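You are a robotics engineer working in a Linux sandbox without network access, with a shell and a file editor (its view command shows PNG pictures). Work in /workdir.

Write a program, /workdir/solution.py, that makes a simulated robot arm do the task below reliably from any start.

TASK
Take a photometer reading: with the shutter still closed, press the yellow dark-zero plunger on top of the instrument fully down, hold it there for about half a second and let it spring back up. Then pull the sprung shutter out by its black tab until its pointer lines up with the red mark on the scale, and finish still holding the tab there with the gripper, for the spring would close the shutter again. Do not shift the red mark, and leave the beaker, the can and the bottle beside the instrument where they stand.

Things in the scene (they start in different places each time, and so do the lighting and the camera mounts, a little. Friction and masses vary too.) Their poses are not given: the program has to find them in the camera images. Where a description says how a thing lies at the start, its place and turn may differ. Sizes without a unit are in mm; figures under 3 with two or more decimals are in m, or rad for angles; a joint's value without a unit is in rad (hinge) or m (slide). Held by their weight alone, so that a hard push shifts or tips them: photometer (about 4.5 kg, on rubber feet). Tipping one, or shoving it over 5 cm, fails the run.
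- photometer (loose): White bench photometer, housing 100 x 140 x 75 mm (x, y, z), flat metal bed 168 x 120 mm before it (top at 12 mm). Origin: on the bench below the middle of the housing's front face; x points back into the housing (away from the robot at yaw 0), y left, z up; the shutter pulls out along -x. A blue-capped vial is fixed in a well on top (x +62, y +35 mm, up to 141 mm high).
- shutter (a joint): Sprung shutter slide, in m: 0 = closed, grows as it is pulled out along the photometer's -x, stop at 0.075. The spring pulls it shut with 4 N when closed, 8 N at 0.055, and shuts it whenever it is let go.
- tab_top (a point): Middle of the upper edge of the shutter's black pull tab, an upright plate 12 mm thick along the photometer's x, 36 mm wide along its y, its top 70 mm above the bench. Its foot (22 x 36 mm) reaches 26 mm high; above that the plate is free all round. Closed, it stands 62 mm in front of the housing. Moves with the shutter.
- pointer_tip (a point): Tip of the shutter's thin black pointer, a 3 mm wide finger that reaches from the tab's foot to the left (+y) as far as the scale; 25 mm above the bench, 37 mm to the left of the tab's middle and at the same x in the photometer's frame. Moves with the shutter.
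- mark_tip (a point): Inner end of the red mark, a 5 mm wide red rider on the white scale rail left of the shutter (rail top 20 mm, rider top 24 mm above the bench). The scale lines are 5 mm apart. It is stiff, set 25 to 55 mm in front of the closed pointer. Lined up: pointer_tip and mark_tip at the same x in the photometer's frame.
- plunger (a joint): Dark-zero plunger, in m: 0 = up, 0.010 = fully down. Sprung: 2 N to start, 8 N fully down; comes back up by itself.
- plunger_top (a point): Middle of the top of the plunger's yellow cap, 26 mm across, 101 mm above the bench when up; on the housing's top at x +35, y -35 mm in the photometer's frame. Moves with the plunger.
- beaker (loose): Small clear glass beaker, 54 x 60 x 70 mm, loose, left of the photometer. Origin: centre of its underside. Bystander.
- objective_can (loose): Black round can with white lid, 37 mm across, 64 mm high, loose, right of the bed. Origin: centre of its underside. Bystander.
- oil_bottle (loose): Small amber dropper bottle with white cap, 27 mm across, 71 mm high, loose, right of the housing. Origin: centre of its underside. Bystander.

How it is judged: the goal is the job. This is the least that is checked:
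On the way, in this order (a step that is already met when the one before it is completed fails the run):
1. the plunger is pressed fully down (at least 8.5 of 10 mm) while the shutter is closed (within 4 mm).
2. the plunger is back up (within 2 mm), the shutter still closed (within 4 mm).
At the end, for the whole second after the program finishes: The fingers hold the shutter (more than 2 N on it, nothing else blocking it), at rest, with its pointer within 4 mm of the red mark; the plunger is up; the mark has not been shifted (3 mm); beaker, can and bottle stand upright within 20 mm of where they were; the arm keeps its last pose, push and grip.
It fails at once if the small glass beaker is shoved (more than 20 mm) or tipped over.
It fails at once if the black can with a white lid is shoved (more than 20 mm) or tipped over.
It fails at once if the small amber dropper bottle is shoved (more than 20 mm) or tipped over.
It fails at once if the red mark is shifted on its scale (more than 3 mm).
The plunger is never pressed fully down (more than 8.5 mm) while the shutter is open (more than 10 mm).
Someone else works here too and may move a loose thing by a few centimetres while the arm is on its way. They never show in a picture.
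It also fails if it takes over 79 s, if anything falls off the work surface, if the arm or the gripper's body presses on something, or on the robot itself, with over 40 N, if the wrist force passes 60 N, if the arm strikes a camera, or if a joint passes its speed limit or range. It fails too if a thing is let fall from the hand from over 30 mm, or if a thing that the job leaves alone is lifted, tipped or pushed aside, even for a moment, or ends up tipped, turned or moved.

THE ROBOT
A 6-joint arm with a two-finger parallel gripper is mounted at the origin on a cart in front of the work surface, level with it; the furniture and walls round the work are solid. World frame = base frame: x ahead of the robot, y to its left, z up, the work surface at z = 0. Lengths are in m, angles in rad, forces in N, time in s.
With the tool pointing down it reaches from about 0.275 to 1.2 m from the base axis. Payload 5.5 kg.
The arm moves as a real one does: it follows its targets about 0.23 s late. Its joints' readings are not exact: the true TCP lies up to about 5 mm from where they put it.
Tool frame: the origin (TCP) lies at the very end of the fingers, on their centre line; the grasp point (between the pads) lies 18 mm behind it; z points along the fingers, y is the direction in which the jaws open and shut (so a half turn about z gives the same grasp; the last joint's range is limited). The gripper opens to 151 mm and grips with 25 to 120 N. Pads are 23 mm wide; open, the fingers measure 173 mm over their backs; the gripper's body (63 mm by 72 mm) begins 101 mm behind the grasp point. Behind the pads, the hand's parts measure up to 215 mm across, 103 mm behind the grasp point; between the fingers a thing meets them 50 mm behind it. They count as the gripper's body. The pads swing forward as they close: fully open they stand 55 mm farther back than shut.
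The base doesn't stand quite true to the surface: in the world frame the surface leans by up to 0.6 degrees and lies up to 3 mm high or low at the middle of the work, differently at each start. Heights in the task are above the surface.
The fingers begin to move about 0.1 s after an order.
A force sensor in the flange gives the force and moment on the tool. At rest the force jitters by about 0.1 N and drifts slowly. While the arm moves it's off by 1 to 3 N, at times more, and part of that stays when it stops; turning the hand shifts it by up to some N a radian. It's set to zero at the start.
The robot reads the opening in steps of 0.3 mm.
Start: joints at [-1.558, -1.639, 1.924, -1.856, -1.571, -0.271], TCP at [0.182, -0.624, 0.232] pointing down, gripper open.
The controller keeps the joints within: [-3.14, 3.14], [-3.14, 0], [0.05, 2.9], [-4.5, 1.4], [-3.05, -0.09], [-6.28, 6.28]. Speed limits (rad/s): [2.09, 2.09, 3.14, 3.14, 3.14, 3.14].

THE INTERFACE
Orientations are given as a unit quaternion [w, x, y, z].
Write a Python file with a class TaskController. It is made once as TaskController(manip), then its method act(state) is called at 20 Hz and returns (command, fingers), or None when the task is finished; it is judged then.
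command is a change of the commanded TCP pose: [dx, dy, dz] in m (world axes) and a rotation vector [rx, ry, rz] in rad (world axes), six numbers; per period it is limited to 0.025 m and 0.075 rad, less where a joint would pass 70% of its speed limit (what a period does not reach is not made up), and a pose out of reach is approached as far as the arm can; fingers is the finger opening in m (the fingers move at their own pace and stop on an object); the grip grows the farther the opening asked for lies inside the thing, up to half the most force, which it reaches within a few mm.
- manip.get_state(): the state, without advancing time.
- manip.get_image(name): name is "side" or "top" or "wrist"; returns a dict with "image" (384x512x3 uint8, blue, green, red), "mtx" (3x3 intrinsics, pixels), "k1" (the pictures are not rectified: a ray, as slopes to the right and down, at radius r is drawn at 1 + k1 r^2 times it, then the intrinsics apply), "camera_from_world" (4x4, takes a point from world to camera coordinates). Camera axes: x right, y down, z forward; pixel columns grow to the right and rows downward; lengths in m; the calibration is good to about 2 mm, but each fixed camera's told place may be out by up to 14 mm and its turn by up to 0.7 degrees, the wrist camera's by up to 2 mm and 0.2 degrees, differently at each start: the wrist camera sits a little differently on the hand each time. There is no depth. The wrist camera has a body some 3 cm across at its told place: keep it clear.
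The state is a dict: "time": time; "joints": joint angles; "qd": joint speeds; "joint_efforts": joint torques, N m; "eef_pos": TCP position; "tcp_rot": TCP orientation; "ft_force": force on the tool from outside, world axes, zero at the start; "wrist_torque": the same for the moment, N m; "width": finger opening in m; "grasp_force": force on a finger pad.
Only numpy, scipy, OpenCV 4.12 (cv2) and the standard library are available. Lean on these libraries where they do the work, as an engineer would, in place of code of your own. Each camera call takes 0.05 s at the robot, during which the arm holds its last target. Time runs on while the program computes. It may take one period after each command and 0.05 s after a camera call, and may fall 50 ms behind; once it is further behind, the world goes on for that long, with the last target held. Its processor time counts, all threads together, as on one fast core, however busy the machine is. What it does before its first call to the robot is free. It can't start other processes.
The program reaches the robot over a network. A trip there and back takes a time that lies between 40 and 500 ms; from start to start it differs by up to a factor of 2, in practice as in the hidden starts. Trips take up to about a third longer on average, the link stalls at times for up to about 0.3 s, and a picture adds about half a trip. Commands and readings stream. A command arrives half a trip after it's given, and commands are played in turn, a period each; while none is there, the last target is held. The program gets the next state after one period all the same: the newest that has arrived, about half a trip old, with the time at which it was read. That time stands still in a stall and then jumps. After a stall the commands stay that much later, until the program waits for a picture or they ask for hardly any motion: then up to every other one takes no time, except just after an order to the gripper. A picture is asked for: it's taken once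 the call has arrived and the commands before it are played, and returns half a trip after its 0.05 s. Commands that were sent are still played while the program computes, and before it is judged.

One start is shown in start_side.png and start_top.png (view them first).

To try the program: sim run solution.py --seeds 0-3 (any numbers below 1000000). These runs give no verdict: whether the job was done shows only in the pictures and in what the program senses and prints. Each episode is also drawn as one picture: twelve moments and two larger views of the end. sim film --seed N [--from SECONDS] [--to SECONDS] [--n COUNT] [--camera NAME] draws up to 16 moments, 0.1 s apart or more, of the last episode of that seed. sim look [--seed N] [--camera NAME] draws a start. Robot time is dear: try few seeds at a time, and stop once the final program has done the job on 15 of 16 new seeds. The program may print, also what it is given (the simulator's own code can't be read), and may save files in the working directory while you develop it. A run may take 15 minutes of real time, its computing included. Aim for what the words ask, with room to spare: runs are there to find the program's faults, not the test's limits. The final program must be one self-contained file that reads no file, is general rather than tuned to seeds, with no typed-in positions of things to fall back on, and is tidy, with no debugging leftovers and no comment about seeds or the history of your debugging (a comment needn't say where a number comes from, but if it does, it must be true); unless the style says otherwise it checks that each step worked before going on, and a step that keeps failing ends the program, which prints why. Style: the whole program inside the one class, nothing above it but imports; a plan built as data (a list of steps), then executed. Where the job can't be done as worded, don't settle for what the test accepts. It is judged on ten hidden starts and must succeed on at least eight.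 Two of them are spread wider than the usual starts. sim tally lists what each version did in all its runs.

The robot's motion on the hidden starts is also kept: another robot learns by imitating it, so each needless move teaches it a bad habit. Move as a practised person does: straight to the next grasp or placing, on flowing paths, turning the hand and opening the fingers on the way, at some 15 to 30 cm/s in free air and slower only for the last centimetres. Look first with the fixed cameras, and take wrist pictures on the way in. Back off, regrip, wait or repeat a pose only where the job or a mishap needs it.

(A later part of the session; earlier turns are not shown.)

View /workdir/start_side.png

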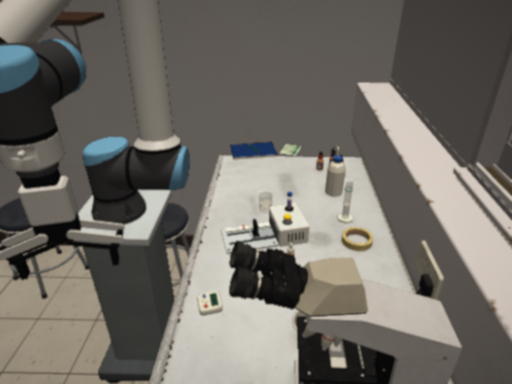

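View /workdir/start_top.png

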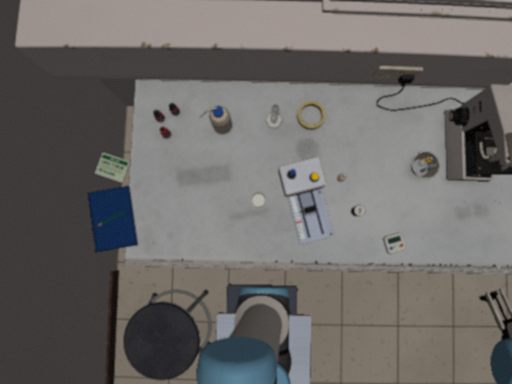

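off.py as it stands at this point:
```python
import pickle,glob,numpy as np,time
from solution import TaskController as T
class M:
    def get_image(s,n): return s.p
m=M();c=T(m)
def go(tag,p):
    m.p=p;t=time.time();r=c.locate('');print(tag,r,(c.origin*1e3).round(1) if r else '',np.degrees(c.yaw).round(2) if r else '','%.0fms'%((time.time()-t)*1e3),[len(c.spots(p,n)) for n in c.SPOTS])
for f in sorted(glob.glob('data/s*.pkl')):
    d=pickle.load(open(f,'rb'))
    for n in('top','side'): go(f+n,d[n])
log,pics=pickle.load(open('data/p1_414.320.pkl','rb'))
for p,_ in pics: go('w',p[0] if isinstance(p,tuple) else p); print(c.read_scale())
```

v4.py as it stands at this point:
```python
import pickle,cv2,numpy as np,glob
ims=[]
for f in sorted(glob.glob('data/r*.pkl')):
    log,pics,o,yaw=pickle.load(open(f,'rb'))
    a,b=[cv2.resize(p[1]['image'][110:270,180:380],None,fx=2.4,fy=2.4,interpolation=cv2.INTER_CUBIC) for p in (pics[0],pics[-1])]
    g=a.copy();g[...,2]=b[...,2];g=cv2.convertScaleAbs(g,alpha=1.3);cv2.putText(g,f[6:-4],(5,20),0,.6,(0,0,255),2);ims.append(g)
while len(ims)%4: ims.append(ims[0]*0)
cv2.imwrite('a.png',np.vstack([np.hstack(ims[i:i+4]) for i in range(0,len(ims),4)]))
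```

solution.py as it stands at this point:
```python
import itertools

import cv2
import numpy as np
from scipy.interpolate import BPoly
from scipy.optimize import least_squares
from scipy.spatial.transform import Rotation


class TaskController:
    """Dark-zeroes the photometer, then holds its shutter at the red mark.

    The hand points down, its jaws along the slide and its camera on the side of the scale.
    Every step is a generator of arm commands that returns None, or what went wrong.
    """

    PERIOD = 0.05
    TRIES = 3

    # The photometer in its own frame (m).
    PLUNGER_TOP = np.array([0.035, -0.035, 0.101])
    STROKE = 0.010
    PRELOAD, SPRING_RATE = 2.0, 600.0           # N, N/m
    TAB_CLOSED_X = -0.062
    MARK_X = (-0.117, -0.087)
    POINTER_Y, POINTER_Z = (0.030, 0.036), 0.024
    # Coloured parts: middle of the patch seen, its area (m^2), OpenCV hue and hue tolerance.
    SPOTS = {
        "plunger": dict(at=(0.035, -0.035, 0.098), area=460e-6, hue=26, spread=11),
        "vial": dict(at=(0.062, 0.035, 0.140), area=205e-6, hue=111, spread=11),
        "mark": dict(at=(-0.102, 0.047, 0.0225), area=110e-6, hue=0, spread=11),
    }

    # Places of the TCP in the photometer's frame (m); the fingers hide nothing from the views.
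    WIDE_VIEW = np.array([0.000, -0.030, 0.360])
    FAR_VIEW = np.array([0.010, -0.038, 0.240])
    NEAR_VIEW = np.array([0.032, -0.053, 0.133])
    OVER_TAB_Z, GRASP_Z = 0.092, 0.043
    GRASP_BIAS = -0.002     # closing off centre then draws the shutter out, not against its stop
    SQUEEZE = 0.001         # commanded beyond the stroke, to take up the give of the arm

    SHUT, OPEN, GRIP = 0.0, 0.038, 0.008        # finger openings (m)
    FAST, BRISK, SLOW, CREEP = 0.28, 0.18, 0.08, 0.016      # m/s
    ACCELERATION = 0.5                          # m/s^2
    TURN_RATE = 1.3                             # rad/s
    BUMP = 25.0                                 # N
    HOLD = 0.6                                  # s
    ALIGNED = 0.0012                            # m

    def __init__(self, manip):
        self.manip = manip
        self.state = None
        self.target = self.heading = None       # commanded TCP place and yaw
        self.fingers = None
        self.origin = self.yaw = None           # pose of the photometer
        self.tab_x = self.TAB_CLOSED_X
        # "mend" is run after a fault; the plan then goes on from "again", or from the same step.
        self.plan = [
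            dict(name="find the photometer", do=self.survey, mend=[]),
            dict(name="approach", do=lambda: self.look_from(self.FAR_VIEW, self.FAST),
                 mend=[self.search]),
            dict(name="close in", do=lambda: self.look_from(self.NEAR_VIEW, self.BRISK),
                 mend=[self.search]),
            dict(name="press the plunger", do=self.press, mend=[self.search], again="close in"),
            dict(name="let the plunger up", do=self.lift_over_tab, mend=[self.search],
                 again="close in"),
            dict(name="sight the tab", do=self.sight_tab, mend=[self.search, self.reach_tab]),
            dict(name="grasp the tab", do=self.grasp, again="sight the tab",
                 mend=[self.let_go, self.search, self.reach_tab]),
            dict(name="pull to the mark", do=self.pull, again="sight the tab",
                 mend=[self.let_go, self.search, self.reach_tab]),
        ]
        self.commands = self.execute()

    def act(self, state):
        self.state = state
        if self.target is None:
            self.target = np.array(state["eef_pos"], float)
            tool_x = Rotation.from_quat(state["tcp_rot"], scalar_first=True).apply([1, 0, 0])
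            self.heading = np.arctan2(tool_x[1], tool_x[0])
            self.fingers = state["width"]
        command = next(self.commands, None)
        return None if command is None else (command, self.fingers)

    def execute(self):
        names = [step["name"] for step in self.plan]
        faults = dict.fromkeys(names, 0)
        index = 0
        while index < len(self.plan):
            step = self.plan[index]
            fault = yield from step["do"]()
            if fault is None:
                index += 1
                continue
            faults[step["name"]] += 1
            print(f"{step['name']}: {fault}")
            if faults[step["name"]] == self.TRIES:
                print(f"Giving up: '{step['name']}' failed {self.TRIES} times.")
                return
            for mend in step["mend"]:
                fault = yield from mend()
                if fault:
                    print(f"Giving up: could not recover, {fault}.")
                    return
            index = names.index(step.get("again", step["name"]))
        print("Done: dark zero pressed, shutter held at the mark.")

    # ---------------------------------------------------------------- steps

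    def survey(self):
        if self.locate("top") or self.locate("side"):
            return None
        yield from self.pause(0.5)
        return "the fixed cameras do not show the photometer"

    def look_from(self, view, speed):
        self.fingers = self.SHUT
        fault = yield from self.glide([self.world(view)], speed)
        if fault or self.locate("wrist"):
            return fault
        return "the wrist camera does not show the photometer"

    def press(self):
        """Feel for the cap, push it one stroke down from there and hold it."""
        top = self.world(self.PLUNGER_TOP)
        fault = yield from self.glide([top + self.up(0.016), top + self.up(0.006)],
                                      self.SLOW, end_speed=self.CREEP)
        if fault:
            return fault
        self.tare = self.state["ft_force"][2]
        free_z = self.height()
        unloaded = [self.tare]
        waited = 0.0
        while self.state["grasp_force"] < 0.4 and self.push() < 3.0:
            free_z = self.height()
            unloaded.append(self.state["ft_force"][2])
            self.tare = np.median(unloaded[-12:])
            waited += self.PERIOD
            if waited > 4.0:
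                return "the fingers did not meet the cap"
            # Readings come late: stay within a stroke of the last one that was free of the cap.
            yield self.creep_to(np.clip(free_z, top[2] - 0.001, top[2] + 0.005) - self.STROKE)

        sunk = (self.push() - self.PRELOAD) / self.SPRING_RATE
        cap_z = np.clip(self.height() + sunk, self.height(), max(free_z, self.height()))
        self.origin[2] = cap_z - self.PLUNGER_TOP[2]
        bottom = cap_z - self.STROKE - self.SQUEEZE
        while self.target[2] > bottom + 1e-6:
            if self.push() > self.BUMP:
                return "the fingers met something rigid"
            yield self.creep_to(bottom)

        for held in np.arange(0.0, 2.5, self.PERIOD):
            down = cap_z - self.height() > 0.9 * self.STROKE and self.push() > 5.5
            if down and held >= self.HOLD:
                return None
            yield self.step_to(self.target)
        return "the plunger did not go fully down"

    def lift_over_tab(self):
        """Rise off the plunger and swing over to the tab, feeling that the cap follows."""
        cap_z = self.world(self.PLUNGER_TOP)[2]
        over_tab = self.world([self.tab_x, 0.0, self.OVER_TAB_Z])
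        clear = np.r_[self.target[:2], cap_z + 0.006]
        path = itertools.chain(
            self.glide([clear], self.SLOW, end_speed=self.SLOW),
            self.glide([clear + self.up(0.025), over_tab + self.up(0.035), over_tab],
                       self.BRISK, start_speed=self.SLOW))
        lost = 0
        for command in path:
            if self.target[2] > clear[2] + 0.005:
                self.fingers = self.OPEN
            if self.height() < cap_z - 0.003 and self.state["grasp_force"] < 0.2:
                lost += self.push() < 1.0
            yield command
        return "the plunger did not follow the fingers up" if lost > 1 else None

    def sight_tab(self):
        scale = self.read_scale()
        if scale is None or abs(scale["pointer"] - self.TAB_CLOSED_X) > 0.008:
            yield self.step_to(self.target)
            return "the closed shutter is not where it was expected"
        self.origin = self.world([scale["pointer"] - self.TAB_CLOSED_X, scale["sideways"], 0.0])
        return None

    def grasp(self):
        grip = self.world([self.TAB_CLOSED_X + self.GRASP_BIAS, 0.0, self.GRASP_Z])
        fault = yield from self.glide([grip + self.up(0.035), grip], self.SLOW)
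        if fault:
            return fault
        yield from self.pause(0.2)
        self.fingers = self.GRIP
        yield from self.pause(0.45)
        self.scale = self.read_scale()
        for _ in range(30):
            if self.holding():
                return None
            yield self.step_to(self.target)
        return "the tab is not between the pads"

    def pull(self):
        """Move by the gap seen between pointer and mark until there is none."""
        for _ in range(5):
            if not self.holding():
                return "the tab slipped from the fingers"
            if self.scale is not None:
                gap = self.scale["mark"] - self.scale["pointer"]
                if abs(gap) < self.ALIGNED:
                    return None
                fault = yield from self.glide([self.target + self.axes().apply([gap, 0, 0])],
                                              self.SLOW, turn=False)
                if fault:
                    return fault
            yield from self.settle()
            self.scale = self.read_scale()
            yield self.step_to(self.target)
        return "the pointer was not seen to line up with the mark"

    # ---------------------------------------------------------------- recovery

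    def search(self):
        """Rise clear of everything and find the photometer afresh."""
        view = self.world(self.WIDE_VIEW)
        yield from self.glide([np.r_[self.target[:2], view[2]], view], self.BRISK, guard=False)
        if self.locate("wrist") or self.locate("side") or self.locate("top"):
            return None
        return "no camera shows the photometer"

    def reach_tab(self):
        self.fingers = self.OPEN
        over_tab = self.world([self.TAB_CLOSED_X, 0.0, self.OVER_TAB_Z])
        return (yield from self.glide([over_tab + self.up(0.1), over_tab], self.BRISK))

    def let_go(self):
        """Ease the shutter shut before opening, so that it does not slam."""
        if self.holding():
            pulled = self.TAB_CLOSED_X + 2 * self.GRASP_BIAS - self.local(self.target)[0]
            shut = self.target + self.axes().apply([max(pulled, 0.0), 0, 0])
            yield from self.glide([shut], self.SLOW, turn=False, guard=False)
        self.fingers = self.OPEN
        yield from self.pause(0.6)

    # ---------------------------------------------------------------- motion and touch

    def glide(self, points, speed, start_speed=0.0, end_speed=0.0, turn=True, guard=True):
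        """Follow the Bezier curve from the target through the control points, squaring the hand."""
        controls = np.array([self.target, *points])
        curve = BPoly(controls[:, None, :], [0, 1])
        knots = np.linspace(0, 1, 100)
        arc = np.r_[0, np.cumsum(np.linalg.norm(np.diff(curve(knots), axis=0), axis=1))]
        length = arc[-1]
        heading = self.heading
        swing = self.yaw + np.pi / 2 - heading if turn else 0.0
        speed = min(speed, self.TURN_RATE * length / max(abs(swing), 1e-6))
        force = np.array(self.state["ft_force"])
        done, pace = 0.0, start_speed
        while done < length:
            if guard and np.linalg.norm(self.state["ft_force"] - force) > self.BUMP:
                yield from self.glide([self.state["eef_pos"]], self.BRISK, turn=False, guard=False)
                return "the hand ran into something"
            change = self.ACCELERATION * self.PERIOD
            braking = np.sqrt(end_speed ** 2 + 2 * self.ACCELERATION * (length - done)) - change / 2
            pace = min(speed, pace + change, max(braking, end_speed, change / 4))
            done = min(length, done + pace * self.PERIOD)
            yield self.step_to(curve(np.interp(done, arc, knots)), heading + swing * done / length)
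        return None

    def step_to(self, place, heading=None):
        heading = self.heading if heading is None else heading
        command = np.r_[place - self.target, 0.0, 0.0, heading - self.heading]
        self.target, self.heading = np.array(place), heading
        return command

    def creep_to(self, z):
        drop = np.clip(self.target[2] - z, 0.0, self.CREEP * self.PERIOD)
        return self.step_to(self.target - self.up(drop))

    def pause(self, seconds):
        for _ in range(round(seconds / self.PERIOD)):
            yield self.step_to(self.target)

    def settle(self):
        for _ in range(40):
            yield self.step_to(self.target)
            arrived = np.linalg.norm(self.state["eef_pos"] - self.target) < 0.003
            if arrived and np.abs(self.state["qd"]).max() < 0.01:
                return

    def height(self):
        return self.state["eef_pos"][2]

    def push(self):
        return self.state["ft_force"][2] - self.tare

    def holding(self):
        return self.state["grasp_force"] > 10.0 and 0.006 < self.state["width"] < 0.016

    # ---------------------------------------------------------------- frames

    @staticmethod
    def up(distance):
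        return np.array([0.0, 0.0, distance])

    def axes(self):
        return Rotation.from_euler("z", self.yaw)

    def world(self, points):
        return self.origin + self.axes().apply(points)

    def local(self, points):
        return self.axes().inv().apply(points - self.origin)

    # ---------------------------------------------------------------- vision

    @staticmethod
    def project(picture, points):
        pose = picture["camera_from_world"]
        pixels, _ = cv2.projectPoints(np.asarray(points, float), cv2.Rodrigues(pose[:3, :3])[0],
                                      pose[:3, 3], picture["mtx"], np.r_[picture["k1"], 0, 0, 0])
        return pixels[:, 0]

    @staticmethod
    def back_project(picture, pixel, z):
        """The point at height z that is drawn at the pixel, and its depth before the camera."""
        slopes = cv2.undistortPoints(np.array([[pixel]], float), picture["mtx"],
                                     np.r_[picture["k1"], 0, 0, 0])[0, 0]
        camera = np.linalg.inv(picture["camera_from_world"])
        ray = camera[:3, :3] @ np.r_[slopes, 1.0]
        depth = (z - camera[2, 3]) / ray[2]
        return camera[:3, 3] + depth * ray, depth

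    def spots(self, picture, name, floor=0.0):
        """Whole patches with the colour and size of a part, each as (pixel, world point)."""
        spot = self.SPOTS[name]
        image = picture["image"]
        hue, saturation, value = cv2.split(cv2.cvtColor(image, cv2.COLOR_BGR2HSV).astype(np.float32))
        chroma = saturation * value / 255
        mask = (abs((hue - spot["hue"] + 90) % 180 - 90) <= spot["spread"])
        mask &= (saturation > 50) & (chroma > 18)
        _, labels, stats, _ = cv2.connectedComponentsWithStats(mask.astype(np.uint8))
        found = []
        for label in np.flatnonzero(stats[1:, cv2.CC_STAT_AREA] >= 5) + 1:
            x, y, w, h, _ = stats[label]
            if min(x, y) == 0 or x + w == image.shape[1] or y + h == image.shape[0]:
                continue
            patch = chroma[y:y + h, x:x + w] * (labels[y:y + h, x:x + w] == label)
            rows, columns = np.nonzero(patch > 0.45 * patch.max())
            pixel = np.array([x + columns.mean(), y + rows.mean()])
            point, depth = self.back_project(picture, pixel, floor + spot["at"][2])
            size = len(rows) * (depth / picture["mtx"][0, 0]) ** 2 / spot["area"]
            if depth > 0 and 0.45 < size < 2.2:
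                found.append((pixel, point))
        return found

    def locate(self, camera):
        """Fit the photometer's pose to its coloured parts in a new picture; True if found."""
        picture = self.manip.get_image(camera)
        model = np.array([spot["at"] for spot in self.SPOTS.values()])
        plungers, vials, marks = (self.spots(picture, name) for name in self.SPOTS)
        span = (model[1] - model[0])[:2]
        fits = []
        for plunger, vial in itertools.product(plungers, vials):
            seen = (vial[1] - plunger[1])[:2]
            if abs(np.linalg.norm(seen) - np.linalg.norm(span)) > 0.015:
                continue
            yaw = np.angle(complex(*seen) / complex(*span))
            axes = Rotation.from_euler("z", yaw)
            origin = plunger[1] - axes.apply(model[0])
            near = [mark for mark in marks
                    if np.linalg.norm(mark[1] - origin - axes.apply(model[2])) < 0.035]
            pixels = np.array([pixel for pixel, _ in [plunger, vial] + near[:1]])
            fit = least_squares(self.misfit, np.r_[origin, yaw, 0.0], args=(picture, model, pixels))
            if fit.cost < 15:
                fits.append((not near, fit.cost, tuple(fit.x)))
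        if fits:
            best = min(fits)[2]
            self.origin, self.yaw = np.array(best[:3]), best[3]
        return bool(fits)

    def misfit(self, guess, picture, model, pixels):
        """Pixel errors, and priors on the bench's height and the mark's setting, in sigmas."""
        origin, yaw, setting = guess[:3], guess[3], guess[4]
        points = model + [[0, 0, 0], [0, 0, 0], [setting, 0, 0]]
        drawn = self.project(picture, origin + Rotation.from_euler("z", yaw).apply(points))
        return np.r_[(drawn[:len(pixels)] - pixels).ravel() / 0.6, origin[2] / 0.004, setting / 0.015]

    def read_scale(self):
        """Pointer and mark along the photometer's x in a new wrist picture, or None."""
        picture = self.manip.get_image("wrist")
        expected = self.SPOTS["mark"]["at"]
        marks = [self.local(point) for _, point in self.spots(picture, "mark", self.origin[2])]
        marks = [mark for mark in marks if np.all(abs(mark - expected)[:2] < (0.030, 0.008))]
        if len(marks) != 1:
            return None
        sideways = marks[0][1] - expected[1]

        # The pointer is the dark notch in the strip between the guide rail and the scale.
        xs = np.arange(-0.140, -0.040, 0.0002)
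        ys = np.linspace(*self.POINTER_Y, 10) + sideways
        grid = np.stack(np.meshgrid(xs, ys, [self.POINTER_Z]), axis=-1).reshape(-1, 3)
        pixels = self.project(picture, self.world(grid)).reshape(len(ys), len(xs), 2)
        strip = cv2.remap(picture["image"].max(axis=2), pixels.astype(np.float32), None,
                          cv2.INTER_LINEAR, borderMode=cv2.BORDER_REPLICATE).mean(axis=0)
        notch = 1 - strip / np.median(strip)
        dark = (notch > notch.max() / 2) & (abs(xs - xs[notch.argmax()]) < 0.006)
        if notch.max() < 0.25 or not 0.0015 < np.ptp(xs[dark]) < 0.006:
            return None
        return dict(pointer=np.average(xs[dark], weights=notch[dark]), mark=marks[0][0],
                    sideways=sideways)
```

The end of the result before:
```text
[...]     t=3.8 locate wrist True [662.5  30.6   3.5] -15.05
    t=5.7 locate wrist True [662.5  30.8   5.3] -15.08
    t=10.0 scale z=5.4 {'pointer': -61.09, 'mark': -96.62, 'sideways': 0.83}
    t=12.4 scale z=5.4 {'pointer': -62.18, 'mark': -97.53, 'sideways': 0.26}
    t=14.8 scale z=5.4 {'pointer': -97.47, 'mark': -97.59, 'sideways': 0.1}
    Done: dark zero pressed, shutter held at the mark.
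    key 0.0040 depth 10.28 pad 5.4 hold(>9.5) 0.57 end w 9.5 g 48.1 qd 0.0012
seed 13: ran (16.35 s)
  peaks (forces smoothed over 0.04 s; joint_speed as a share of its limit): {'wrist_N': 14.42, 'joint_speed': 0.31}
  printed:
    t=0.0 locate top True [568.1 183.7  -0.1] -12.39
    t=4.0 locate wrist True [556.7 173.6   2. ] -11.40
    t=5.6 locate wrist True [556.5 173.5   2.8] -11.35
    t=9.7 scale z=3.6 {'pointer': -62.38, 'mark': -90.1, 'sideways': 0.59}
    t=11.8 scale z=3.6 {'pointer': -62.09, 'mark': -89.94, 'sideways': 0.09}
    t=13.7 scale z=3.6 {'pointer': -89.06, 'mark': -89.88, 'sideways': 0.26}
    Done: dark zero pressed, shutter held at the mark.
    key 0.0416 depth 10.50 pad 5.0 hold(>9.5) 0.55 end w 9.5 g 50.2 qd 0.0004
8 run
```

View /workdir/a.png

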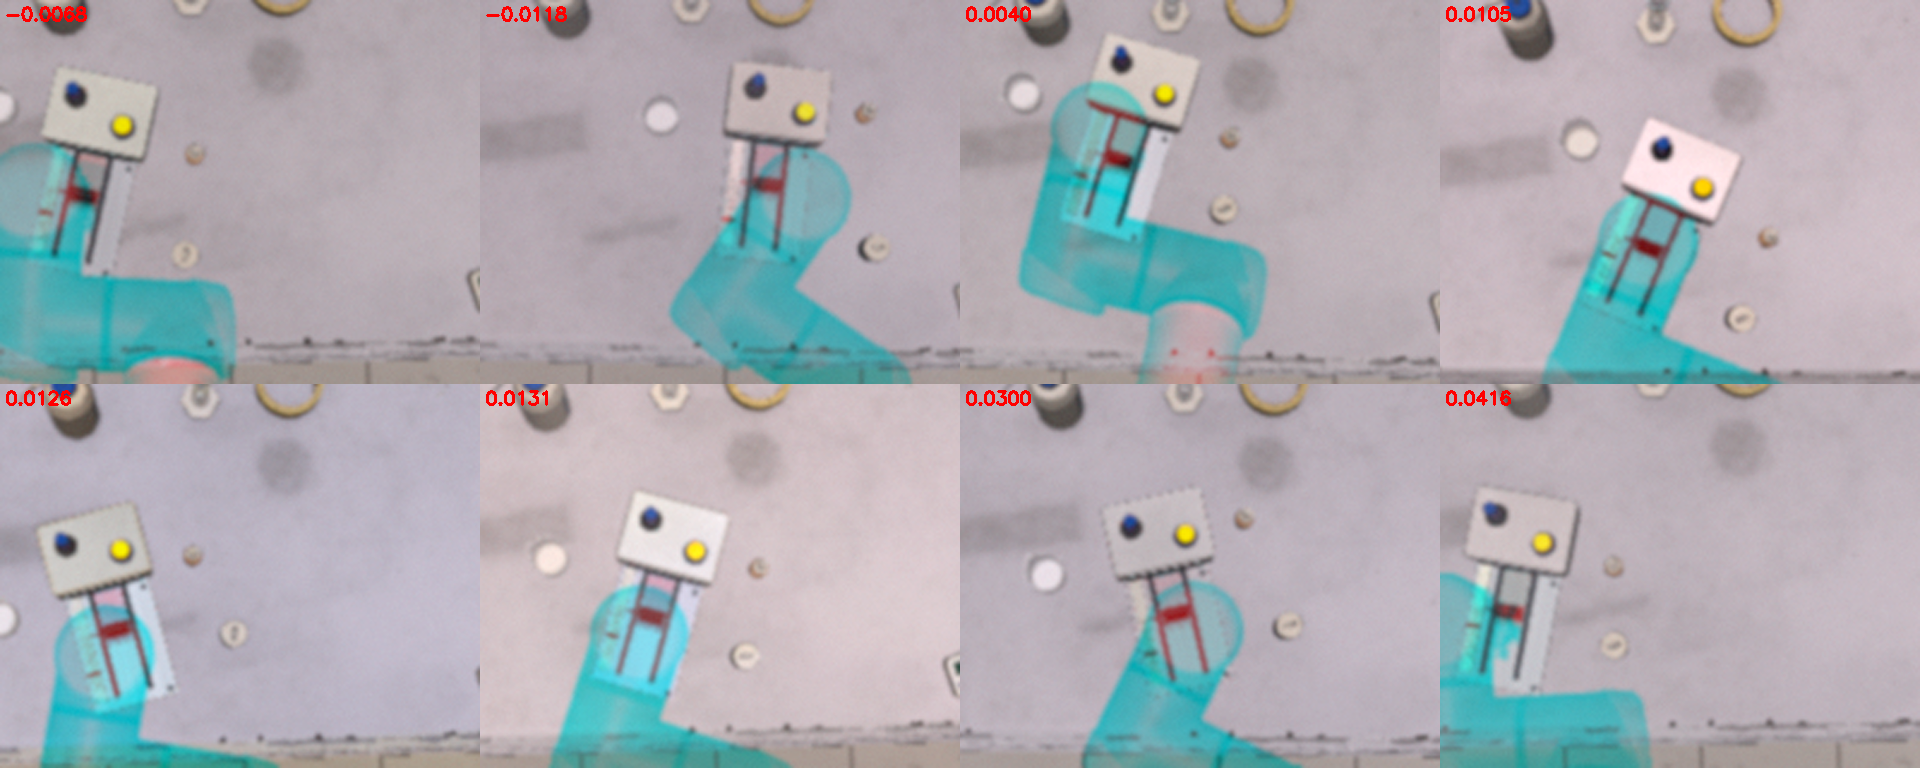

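```bash
cd /workdir; python3 - <<'E'
s=open('solution.py').read()
def rep(a,b):
    global s
    assert s.count(a)==1,a
    s=s.replace(a,b)
rep("    MARK_X = (-0.117, -0.087)\n","")
rep("        self.tab_x = self.TAB_CLOSED_X\n","        self.tare = 0.0                         # upward force read just above the plunger\n        self.scale = None                       # last reading of pointer and mark\n")
rep("BUMP = 25.0 ","BUMP = 30.0 ")
a=s.index("        self.tare = self.state[\"ft_force\"][2]\n");b=s.index("        self.origin[2] = cap_z")
s=s[:a]+'''        self.tare = self.state["ft_force"][2]
        free_z = self.height()
        unloaded = []
        while self.load() == 0.0:
            free_z = self.height()
            unloaded.append(self.state["ft_force"][2])
            self.tare = np.median(unloaded[-12:])
            if free_z < top[2] - 0.008 or len(unloaded) * self.PERIOD > 5.0:
                return "the fingers did not meet the cap"
            # Readings come late: go at most a stroke below the highest the cap can still be.
            yield self.creep_to(np.clip(free_z, top[2], top[2] + 0.005) - self.STROKE)

        sunk = (self.load() - self.PRELOAD) / self.SPRING_RATE
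        cap_z = np.clip(self.height() + sunk, self.height(), max(free_z, self.height()))
'''+s[b:]
rep("""            if self.push() > self.BUMP:""","""            if self.load() > self.BUMP:""")
rep("and self.push() > 5.5","and self.load() > 6.0")
rep("self.world([self.tab_x, 0.0,","self.world([self.TAB_CLOSED_X, 0.0,")
rep("self.glide([clear], self.SLOW, end_speed=self.SLOW),","self.glide([clear], self.SLOW, end_speed=self.SLOW, guard=False),")
rep("self.BRISK, start_speed=self.SLOW))","self.BRISK, start_speed=self.SLOW, guard=False))")
rep("""            if self.height() < cap_z - 0.003 and self.state["grasp_force"] < 0.2:
                lost += self.push() < 1.0
""","""            near = np.linalg.norm(self.state["eef_pos"][:2] - clear[:2]) < 0.005
            if near and self.height() < cap_z - 0.003 and self.load() == 0.0:
                lost += 1
""")
rep("""            yield self.step_to(self.target)
            return "the closed""","""            yield from self.settle()
            return "the closed""")
rep("""        force = np.array(self.state["ft_force"])
""","")
rep("""np.linalg.norm(self.state["ft_force"] - force)""","""np.linalg.norm(self.state["ft_force"])""")
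rep('''    def push(self):
        return self.state["ft_force"][2] - self.tare
''','''    def load(self):
        """Force on the ends of the shut fingers, 0 if they are free."""
        if self.state["grasp_force"] > 0.4:
            return 2 * self.state["grasp_force"]    # shared by the pads, which do not drift
        push = self.state["ft_force"][2] - self.tare
        return push if push > 3.0 else 0.0
''')
rep('''    @staticmethod
    def project(''','''    def photograph(self, camera):
        """A picture, with its hue, saturation and chroma balanced for the lighting."""
        picture = dict(self.manip.get_image(camera))
        self.state = self.manip.get_state()
        grey = np.median(picture["image"][::4, ::4], axis=(0, 1))
        balanced = picture["image"] * (0.5 / np.maximum(grey, 1.0)).astype(np.float32)
        hue, saturation, value = cv2.split(cv2.cvtColor(balanced, cv2.COLOR_BGR2HSV))
        picture.update(hue=hue, saturation=saturation, chroma=saturation * value)
        return picture

    @staticmethod
    def project(''')
a=s.index("        image = picture[\"image\"]\n");b=s.index("        _, labels, stats")
s=s[:a]+'''        chroma = picture["chroma"]
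        mask = abs((picture["hue"] - spot["hue"] + 180) % 360 - 180) < self.HUE_TOLERANCE
        mask &= (picture["saturation"] > 0.2) & (chroma > 0.09)
'''+s[b:]
rep("x + w == image.shape[1] or y + h == image.shape[0]","x + w == mask.shape[1] or y + h == mask.shape[0]")
rep("picture = self.manip.get_image(camera)\n        model","picture = self.photograph(camera)\n        model")
rep('self.manip.get_image("wrist")','self.photograph("wrist")')
rep("OpenCV hue and hue tolerance.","and its hue (degrees).")
rep("(m^2), and","(m^2) and")
rep("hue=26, spread=11","hue=52");rep("hue=111, spread=11","hue=222");rep("hue=0, spread=11),\n    }","hue=0),\n    }\n    HUE_TOLERANCE = 22")
open('solution.py','w').write(s)
E
cat > off.py <<'E'
import pickle,glob,numpy as np,time
from solution import TaskController as T
class M:
    def get_image(s,n): return s.p
    def get_state(s): return None
m=M();c=T(m);rng=np.random.default_rng(0)
def tint(p):
    q=dict(p);g=rng.uniform(.5,1.5)*rng.uniform(.85,1.15,3)
    q['image']=np.clip(p['image']*g+rng.normal(0,2,p['image'].shape),0,255).astype(np.uint8);return q
bad=n=0;worst=np.zeros(3);tm=0
for f in sorted(glob.glob('data/s*.pkl')):
    d=pickle.load(open(f,'rb'));m.p=d['side'];print(c.locate(''),end=' ')
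for f in sorted(glob.glob('data/r*.pkl')):
    log,pics,o,yaw=pickle.load(open(f,'rb'))
    for i in range(6):
        m.p=pics[i][1]
        if i<3:
            t=time.time();assert c.locate('');tm=max(tm,time.time()-t);o0=c.origin.copy()
        else:
            c.origin,c.yaw=o,yaw;r0=c.read_scale()
        for k in range(8):
            m.p=tint(pics[i][1]);n+=1
            if i<3:
                if not c.locate(''): bad+=1;print('miss',f,i)
                else: worst[min(i,1)]=max(worst[min(i,1)],np.linalg.norm(c.origin-o0))
            else:
                r=c.read_scale()
                if r is None: bad+=1;print('miss',f,i)
                else: worst[2]=max(worst[2],abs(r['mark']-r['pointer']-r0['mark']+r0['pointer']))
print(bad,n,worst*1e3,tm)
E
python3 off.py
```

```text
True True True True True True True True 0 384 [0.56512582 0.48005879 0.10412907] 0.035164594650268555
```

```bash
cd /workdir; mv data/r*.pkl old/; cat solution.py wrap_tail.py > dev.py
cat > inj.py <<'E'

Dev=TaskController
class TaskController(Dev):
    n=0;k=0
    def locate(s,c):
        r=super().locate(c);s.n+=1
        if r and s.n in SHIFT: s.origin=s.world(SHIFT[s.n]);print('INJECT',SHIFT[s.n])
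        return r
    def lift_over_tab(s):
        if 'lift' in SHIFT: s.origin=s.world(SHIFT.pop('lift'));print('INJECT lift')
        return (yield from super().lift_over_tab())
    def pull(s):
        r=yield from super().pull()
        if SHIFT.pop('pull',0): return 'INJECTED'
        return r
E
(cat dev.py inj.py; echo "SHIFT={1:[.02,.035,0],2:[-.02,.025,0],'pull':1}") > i1.py
(cat dev.py inj.py; echo "SHIFT={3:[-.03,.01,0],'lift':[.025,-.015,0]}") > i2.py
sim run i1.py --seeds 14; sim run i2.py --seeds 15
```

```text
seed 14: stopped at 0.50 s: the program stopped with an error, or used up its computing time (0.5 s)
  peaks (forces smoothed over 0.04 s; joint_speed as a share of its limit): {'wrist_N': 0.02, 'joint_speed': 0.0}
  printed:
    Traceback (most recent call last):
      File "/workdir/i1.py", line 441, in act
        r=super().act(st)
      File "/workdir/i1.py", line 83, in act
        command = next(self.commands, None)
      File "/workdir/i1.py", line 92, in execute
        fault = yield from step["do"]()
                ^^^^^^^^^^^^^^^^^^^^^^^
      File "/workdir/i1.py", line 112, in survey
        if self.locate("top") or self.locate("side"):
           ~~~~~~~~~~~^^^^^^^
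      File "/workdir/i1.py", line 456, in locate
        r=super().locate(c);s.n+=1
      File "/workdir/i1.py", line 433, in locate
        r=super().locate(c)
      File "/workdir/i1.py", line 368, in locate
        picture = self.photograph(camera)
      File "/workdir/i1.py", line 321, in photograph
        self.state = self.manip.get_state()
                     ^^^^^^^^^^^^^^^^^^^^
    AttributeError: 'Spy' object has no attribute 'get_state'. Did you mean: 'get_image'?
1 run
seed 15: stopped at 0.50 s: the program stopped with an error, or used up its computing time (0.5 s)
  peaks (forces smoothed over 0.04 s; joint_speed as a share of its limit): {'wrist_N': 0.03, 'joint_speed': 0.0}
  printed:
    Traceback (most recent call last):
      File "/workdir/i2.py", line 441, in act
        r=super().act(st)
      File "/workdir/i2.py", line 83, in act
        command = next(self.commands, None)
      File "/workdir/i2.py", line 92, in execute
        fault = yield from step["do"]()
                ^^^^^^^^^^^^^^^^^^^^^^^
      File "/workdir/i2.py", line 112, in survey
        if self.locate("top") or self.locate("side"):
           ~~~~~~~~~~~^^^^^^^
      File "/workdir/i2.py", line 456, in locate
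        r=super().locate(c);s.n+=1
      File "/workdir/i2.py", line 433, in locate
        r=super().locate(c)
      File "/workdir/i2.py", line 368, in locate
        picture = self.photograph(camera)
      File "/workdir/i2.py", line 321, in photograph
        self.state = self.manip.get_state()
                     ^^^^^^^^^^^^^^^^^^^^
    AttributeError: 'Spy' object has no attribute 'get_state'. Did you mean: 'get_image'?
1 run
```

```bash
cd /workdir; sed -i 's/^class Spy:/class Spy:\n    def get_state(s): return s.m.get_state()/' wrap_tail.py; cat solution.py wrap_tail.py > dev.py
(cat dev.py inj.py; echo "SHIFT={1:[.02,.035,0],2:[-.02,.025,0],'pull':1}") > i1.py
(cat dev.py inj.py; echo "SHIFT={3:[-.03,.01,0],'lift':[.025,-.015,0]}") > i2.py
sim run i1.py --seeds 14; sim run i2.py --seeds 15
```

```text
seed 14: ran (26.84 s)
  peaks (forces smoothed over 0.04 s; joint_speed as a share of its limit): {'wrist_N': 11.8, 'joint_speed': 0.28}
  printed:
    t=0.3 locate top True [595.   66.   -0.1] 18.37
    INJECT [0.02, 0.035, 0]
    t=4.4 locate wrist True [603.4  52.5   3. ] 17.67
    INJECT [-0.02, 0.025, 0]
    t=5.9 locate wrist True [603.4  52.6   4.6] 17.82
    t=10.1 scale z=3.5 {'pointer': -61.35, 'mark': -105.72, 'sideways': -0.14}
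    t=12.0 scale z=3.5 {'pointer': -61.93, 'mark': -106.34, 'sideways': 0.1}
    t=14.0 scale z=3.5 {'pointer': -106.0, 'mark': -106.61, 'sideways': 0.17}
    pull to the mark: INJECTED
    t=18.2 locate wrist True [603.   52.6   1.8] 17.65
    t=20.8 scale z=1.8 {'pointer': -61.15, 'mark': -105.82, 'sideways': -0.81}
    t=22.9 scale z=1.8 {'pointer': -61.98, 'mark': -106.77, 'sideways': 0.1}
    t=24.9 scale z=1.8 {'pointer': -106.53, 'mark': -106.63, 'sideways': -0.09}
    Done: dark zero pressed, shutter held at the mark.
seed 14 drawn, picture: /workdir/pics/film_27_14.png
1 run
seed 15: ran (28.38 s)
  peaks (forces smoothed over 0.04 s; joint_speed as a share of its limit): {'wrist_N': 13.94, 'joint_speed': 0.32}
  printed:
    t=0.4 locate top True [559.3 197.9   0. ] -22.85
    t=4.6 locate wrist True [560.6 194.8   1.1] -21.60
    t=6.1 locate wrist True [560.6 193.3   1.3] -21.80
    INJECT [-0.03, 0.01, 0]
    press the plunger: the fingers did not meet the cap
    t=11.2 locate wrist True [559.5 193.4   0.9] -22.02
    t=13.4 locate wrist True [560.6 193.4   1.5] -21.83
    INJECT lift
    t=17.2 scale z=1.8 None
    sight the tab: the closed shutter is not where it was expected
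    t=20.1 locate wrist True [560.2 192.3   0.6] -21.85
    t=22.6 scale z=0.6 {'pointer': -62.68, 'mark': -105.52, 'sideways': 2.1}
    t=24.6 scale z=0.6 {'pointer': -64.4, 'mark': -105.12, 'sideways': -0.02}
    t=26.4 scale z=0.6 {'pointer': -104.74, 'mark': -104.69, 'sideways': 0.24}
    Done: dark zero pressed, shutter held at the mark.
seed 15 drawn, picture: /workdir/pics/film_28_15.png
1 run
```

View /workdir/pics/film_28_15.png

```bash
cd /workdir; sed -n 1,310p solution.py
```

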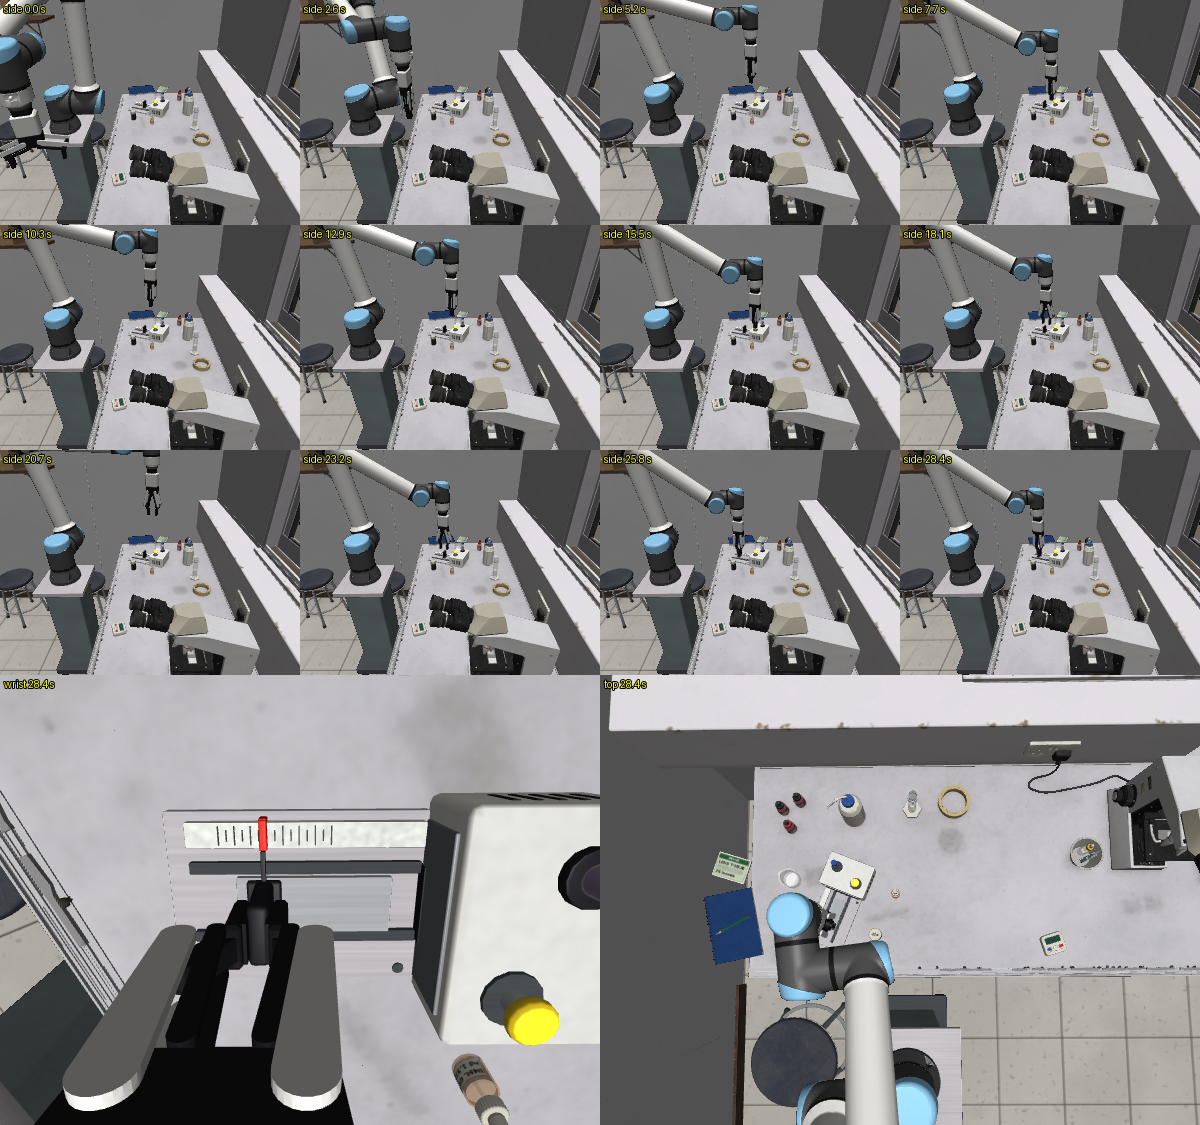

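```text
import itertools

import cv2
import numpy as np
from scipy.interpolate import BPoly
from scipy.optimize import least_squares
from scipy.spatial.transform import Rotation


class TaskController:
    """Dark-zeroes the photometer, then holds its shutter at the red mark.

    The hand points down, its jaws along the slide and its camera on the side of the scale.
    Every step is a generator of arm commands that returns None, or what went wrong.
    """

    PERIOD = 0.05
    TRIES = 3

    # The photometer in its own frame (m).
    PLUNGER_TOP = np.array([0.035, -0.035, 0.101])
    STROKE = 0.010
    PRELOAD, SPRING_RATE = 2.0, 600.0           # N, N/m
    TAB_CLOSED_X = -0.062
    POINTER_Y, POINTER_Z = (0.030, 0.036), 0.024
    # Coloured parts: middle of the patch seen, its area (m^2) and its hue (degrees).
    SPOTS = {
        "plunger": dict(at=(0.035, -0.035, 0.098), area=460e-6, hue=52),
        "vial": dict(at=(0.062, 0.035, 0.140), area=205e-6, hue=222),
        "mark": dict(at=(-0.102, 0.047, 0.0225), area=110e-6, hue=0),
    }
    HUE_TOLERANCE = 22

    # Places of the TCP in the photometer's frame (m); the fingers hide nothing from the views.
    WIDE_VIEW = np.array([0.000, -0.030, 0.360])
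    FAR_VIEW = np.array([0.010, -0.038, 0.240])
    NEAR_VIEW = np.array([0.032, -0.053, 0.133])
    OVER_TAB_Z, GRASP_Z = 0.092, 0.043
    GRASP_BIAS = -0.002     # closing off centre then draws the shutter out, not against its stop
    SQUEEZE = 0.001         # commanded beyond the stroke, to take up the give of the arm

    SHUT, OPEN, GRIP = 0.0, 0.038, 0.008        # finger openings (m)
    FAST, BRISK, SLOW, CREEP = 0.28, 0.18, 0.08, 0.016      # m/s
    ACCELERATION = 0.5                          # m/s^2
    TURN_RATE = 1.3                             # rad/s
    BUMP = 30.0                                 # N
    HOLD = 0.6                                  # s
    ALIGNED = 0.0012                            # m

    def __init__(self, manip):
        self.manip = manip
        self.state = None
        self.target = self.heading = None       # commanded TCP place and yaw
        self.fingers = None
        self.origin = self.yaw = None           # pose of the photometer
        self.tare = 0.0                         # upward force read just above the plunger
        self.scale = None                       # last reading of pointer and mark
        # "mend" is run after a fault; the plan then goes on from "again", or from the same step.
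        self.plan = [
            dict(name="find the photometer", do=self.survey, mend=[]),
            dict(name="approach", do=lambda: self.look_from(self.FAR_VIEW, self.FAST),
                 mend=[self.search]),
            dict(name="close in", do=lambda: self.look_from(self.NEAR_VIEW, self.BRISK),
                 mend=[self.search]),
            dict(name="press the plunger", do=self.press, mend=[self.search], again="close in"),
            dict(name="let the plunger up", do=self.lift_over_tab, mend=[self.search],
                 again="close in"),
            dict(name="sight the tab", do=self.sight_tab, mend=[self.search, self.reach_tab]),
            dict(name="grasp the tab", do=self.grasp, again="sight the tab",
                 mend=[self.let_go, self.search, self.reach_tab]),
            dict(name="pull to the mark", do=self.pull, again="sight the tab",
                 mend=[self.let_go, self.search, self.reach_tab]),
        ]
        self.commands = self.execute()

    def act(self, state):
        self.state = state
        if self.target is None:
            self.target = np.array(state["eef_pos"], float)
            tool_x = Rotation.from_quat(state["tcp_rot"], scalar_first=True).apply([1, 0, 0])
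            self.heading = np.arctan2(tool_x[1], tool_x[0])
            self.fingers = state["width"]
        command = next(self.commands, None)
        return None if command is None else (command, self.fingers)

    def execute(self):
        names = [step["name"] for step in self.plan]
        faults = dict.fromkeys(names, 0)
        index = 0
        while index < len(self.plan):
            step = self.plan[index]
            fault = yield from step["do"]()
            if fault is None:
                index += 1
                continue
            faults[step["name"]] += 1
            print(f"{step['name']}: {fault}")
            if faults[step["name"]] == self.TRIES:
                print(f"Giving up: '{step['name']}' failed {self.TRIES} times.")
                return
            for mend in step["mend"]:
                fault = yield from mend()
                if fault:
                    print(f"Giving up: could not recover, {fault}.")
                    return
            index = names.index(step.get("again", step["name"]))
        print("Done: dark zero pressed, shutter held at the mark.")

    # ---------------------------------------------------------------- steps

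    def survey(self):
        if self.locate("top") or self.locate("side"):
            return None
        yield from self.pause(0.5)
        return "the fixed cameras do not show the photometer"

    def look_from(self, view, speed):
        self.fingers = self.SHUT
        fault = yield from self.glide([self.world(view)], speed)
        if fault or self.locate("wrist"):
            return fault
        return "the wrist camera does not show the photometer"

    def press(self):
        """Feel for the cap, push it one stroke down from there and hold it."""
        top = self.world(self.PLUNGER_TOP)
        fault = yield from self.glide([top + self.up(0.016), top + self.up(0.006)],
                                      self.SLOW, end_speed=self.CREEP)
        if fault:
            return fault
        self.tare = self.state["ft_force"][2]
        free_z = self.height()
        unloaded = []
        while self.load() == 0.0:
            free_z = self.height()
            unloaded.append(self.state["ft_force"][2])
            self.tare = np.median(unloaded[-12:])
            if free_z < top[2] - 0.008 or len(unloaded) * self.PERIOD > 5.0:
                return "the fingers did not meet the cap"
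            # Readings come late: go at most a stroke below the highest the cap can still be.
            yield self.creep_to(np.clip(free_z, top[2], top[2] + 0.005) - self.STROKE)

        sunk = (self.load() - self.PRELOAD) / self.SPRING_RATE
        cap_z = np.clip(self.height() + sunk, self.height(), max(free_z, self.height()))
        self.origin[2] = cap_z - self.PLUNGER_TOP[2]
        bottom = cap_z - self.STROKE - self.SQUEEZE
        while self.target[2] > bottom + 1e-6:
            if self.load() > self.BUMP:
                return "the fingers met something rigid"
            yield self.creep_to(bottom)

        for held in np.arange(0.0, 2.5, self.PERIOD):
            down = cap_z - self.height() > 0.9 * self.STROKE and self.load() > 6.0
            if down and held >= self.HOLD:
                return None
            yield self.step_to(self.target)
        return "the plunger did not go fully down"

    def lift_over_tab(self):
        """Rise off the plunger and swing over to the tab, feeling that the cap follows."""
        cap_z = self.world(self.PLUNGER_TOP)[2]
        over_tab = self.world([self.TAB_CLOSED_X, 0.0, self.OVER_TAB_Z])
        clear = np.r_[self.target[:2], cap_z + 0.006]
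        path = itertools.chain(
            self.glide([clear], self.SLOW, end_speed=self.SLOW, guard=False),
            self.glide([clear + self.up(0.025), over_tab + self.up(0.035), over_tab],
                       self.BRISK, start_speed=self.SLOW, guard=False))
        lost = 0
        for command in path:
            if self.target[2] > clear[2] + 0.005:
                self.fingers = self.OPEN
            near = np.linalg.norm(self.state["eef_pos"][:2] - clear[:2]) < 0.005
            if near and self.height() < cap_z - 0.003 and self.load() == 0.0:
                lost += 1
            yield command
        return "the plunger did not follow the fingers up" if lost > 1 else None

    def sight_tab(self):
        scale = self.read_scale()
        if scale is None or abs(scale["pointer"] - self.TAB_CLOSED_X) > 0.008:
            yield from self.settle()
            return "the closed shutter is not where it was expected"
        self.origin = self.world([scale["pointer"] - self.TAB_CLOSED_X, scale["sideways"], 0.0])
        return None

    def grasp(self):
        grip = self.world([self.TAB_CLOSED_X + self.GRASP_BIAS, 0.0, self.GRASP_Z])
        fault = yield from self.glide([grip + self.up(0.035), grip], self.SLOW)
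        if fault:
            return fault
        yield from self.pause(0.2)
        self.fingers = self.GRIP
        yield from self.pause(0.45)
        self.scale = self.read_scale()
        for _ in range(30):
            if self.holding():
                return None
            yield self.step_to(self.target)
        return "the tab is not between the pads"

    def pull(self):
        """Move by the gap seen between pointer and mark until there is none."""
        for _ in range(5):
            if not self.holding():
                return "the tab slipped from the fingers"
            if self.scale is not None:
                gap = self.scale["mark"] - self.scale["pointer"]
                if abs(gap) < self.ALIGNED:
                    return None
                fault = yield from self.glide([self.target + self.axes().apply([gap, 0, 0])],
                                              self.SLOW, turn=False)
                if fault:
                    return fault
            yield from self.settle()
            self.scale = self.read_scale()
            yield self.step_to(self.target)
        return "the pointer was not seen to line up with the mark"

    # ---------------------------------------------------------------- recovery

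    def search(self):
        """Rise clear of everything and find the photometer afresh."""
        view = self.world(self.WIDE_VIEW)
        yield from self.glide([np.r_[self.target[:2], view[2]], view], self.BRISK, guard=False)
        if self.locate("wrist") or self.locate("side") or self.locate("top"):
            return None
        return "no camera shows the photometer"

    def reach_tab(self):
        self.fingers = self.OPEN
        over_tab = self.world([self.TAB_CLOSED_X, 0.0, self.OVER_TAB_Z])
        return (yield from self.glide([over_tab + self.up(0.1), over_tab], self.BRISK))

    def let_go(self):
        """Ease the shutter shut before opening, so that it does not slam."""
        if self.holding():
            pulled = self.TAB_CLOSED_X + 2 * self.GRASP_BIAS - self.local(self.target)[0]
            shut = self.target + self.axes().apply([max(pulled, 0.0), 0, 0])
            yield from self.glide([shut], self.SLOW, turn=False, guard=False)
        self.fingers = self.OPEN
        yield from self.pause(0.6)

    # ---------------------------------------------------------------- motion and touch

    def glide(self, points, speed, start_speed=0.0, end_speed=0.0, turn=True, guard=True):
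        """Follow the Bezier curve from the target through the control points, squaring the hand."""
        controls = np.array([self.target, *points])
        curve = BPoly(controls[:, None, :], [0, 1])
        knots = np.linspace(0, 1, 100)
        arc = np.r_[0, np.cumsum(np.linalg.norm(np.diff(curve(knots), axis=0), axis=1))]
        length = arc[-1]
        heading = self.heading
        swing = self.yaw + np.pi / 2 - heading if turn else 0.0
        speed = min(speed, self.TURN_RATE * length / max(abs(swing), 1e-6))
        done, pace = 0.0, start_speed
        while done < length:
            if guard and np.linalg.norm(self.state["ft_force"]) > self.BUMP:
                yield from self.glide([self.state["eef_pos"]], self.BRISK, turn=False, guard=False)
                return "the hand ran into something"
            change = self.ACCELERATION * self.PERIOD
            braking = np.sqrt(end_speed ** 2 + 2 * self.ACCELERATION * (length - done)) - change / 2
            pace = min(speed, pace + change, max(braking, end_speed, change / 4))
            done = min(length, done + pace * self.PERIOD)
            yield self.step_to(curve(np.interp(done, arc, knots)), heading + swing * done / length)
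        return None

    def step_to(self, place, heading=None):
        heading = self.heading if heading is None else heading
        command = np.r_[place - self.target, 0.0, 0.0, heading - self.heading]
        self.target, self.heading = np.array(place), heading
        return command

    def creep_to(self, z):
        drop = np.clip(self.target[2] - z, 0.0, self.CREEP * self.PERIOD)
        return self.step_to(self.target - self.up(drop))

    def pause(self, seconds):
        for _ in range(round(seconds / self.PERIOD)):
            yield self.step_to(self.target)

    def settle(self):
        for _ in range(40):
            yield self.step_to(self.target)
            arrived = np.linalg.norm(self.state["eef_pos"] - self.target) < 0.003
            if arrived and np.abs(self.state["qd"]).max() < 0.01:
                return

    def height(self):
        return self.state["eef_pos"][2]

    def load(self):
        """Force on the ends of the shut fingers, 0 if they are free."""
        if self.state["grasp_force"] > 0.4:
            return 2 * self.state["grasp_force"]    # shared by the pads, which do not drift
        push = self.state["ft_force"][2] - self.tare
        return push if push > 3.0 else 0.0

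    def holding(self):
        return self.state["grasp_force"] > 10.0 and 0.006 < self.state["width"] < 0.016

    # ---------------------------------------------------------------- frames

    @staticmethod
    def up(distance):
        return np.array([0.0, 0.0, distance])

    def axes(self):
        return Rotation.from_euler("z", self.yaw)

    def world(self, points):
```

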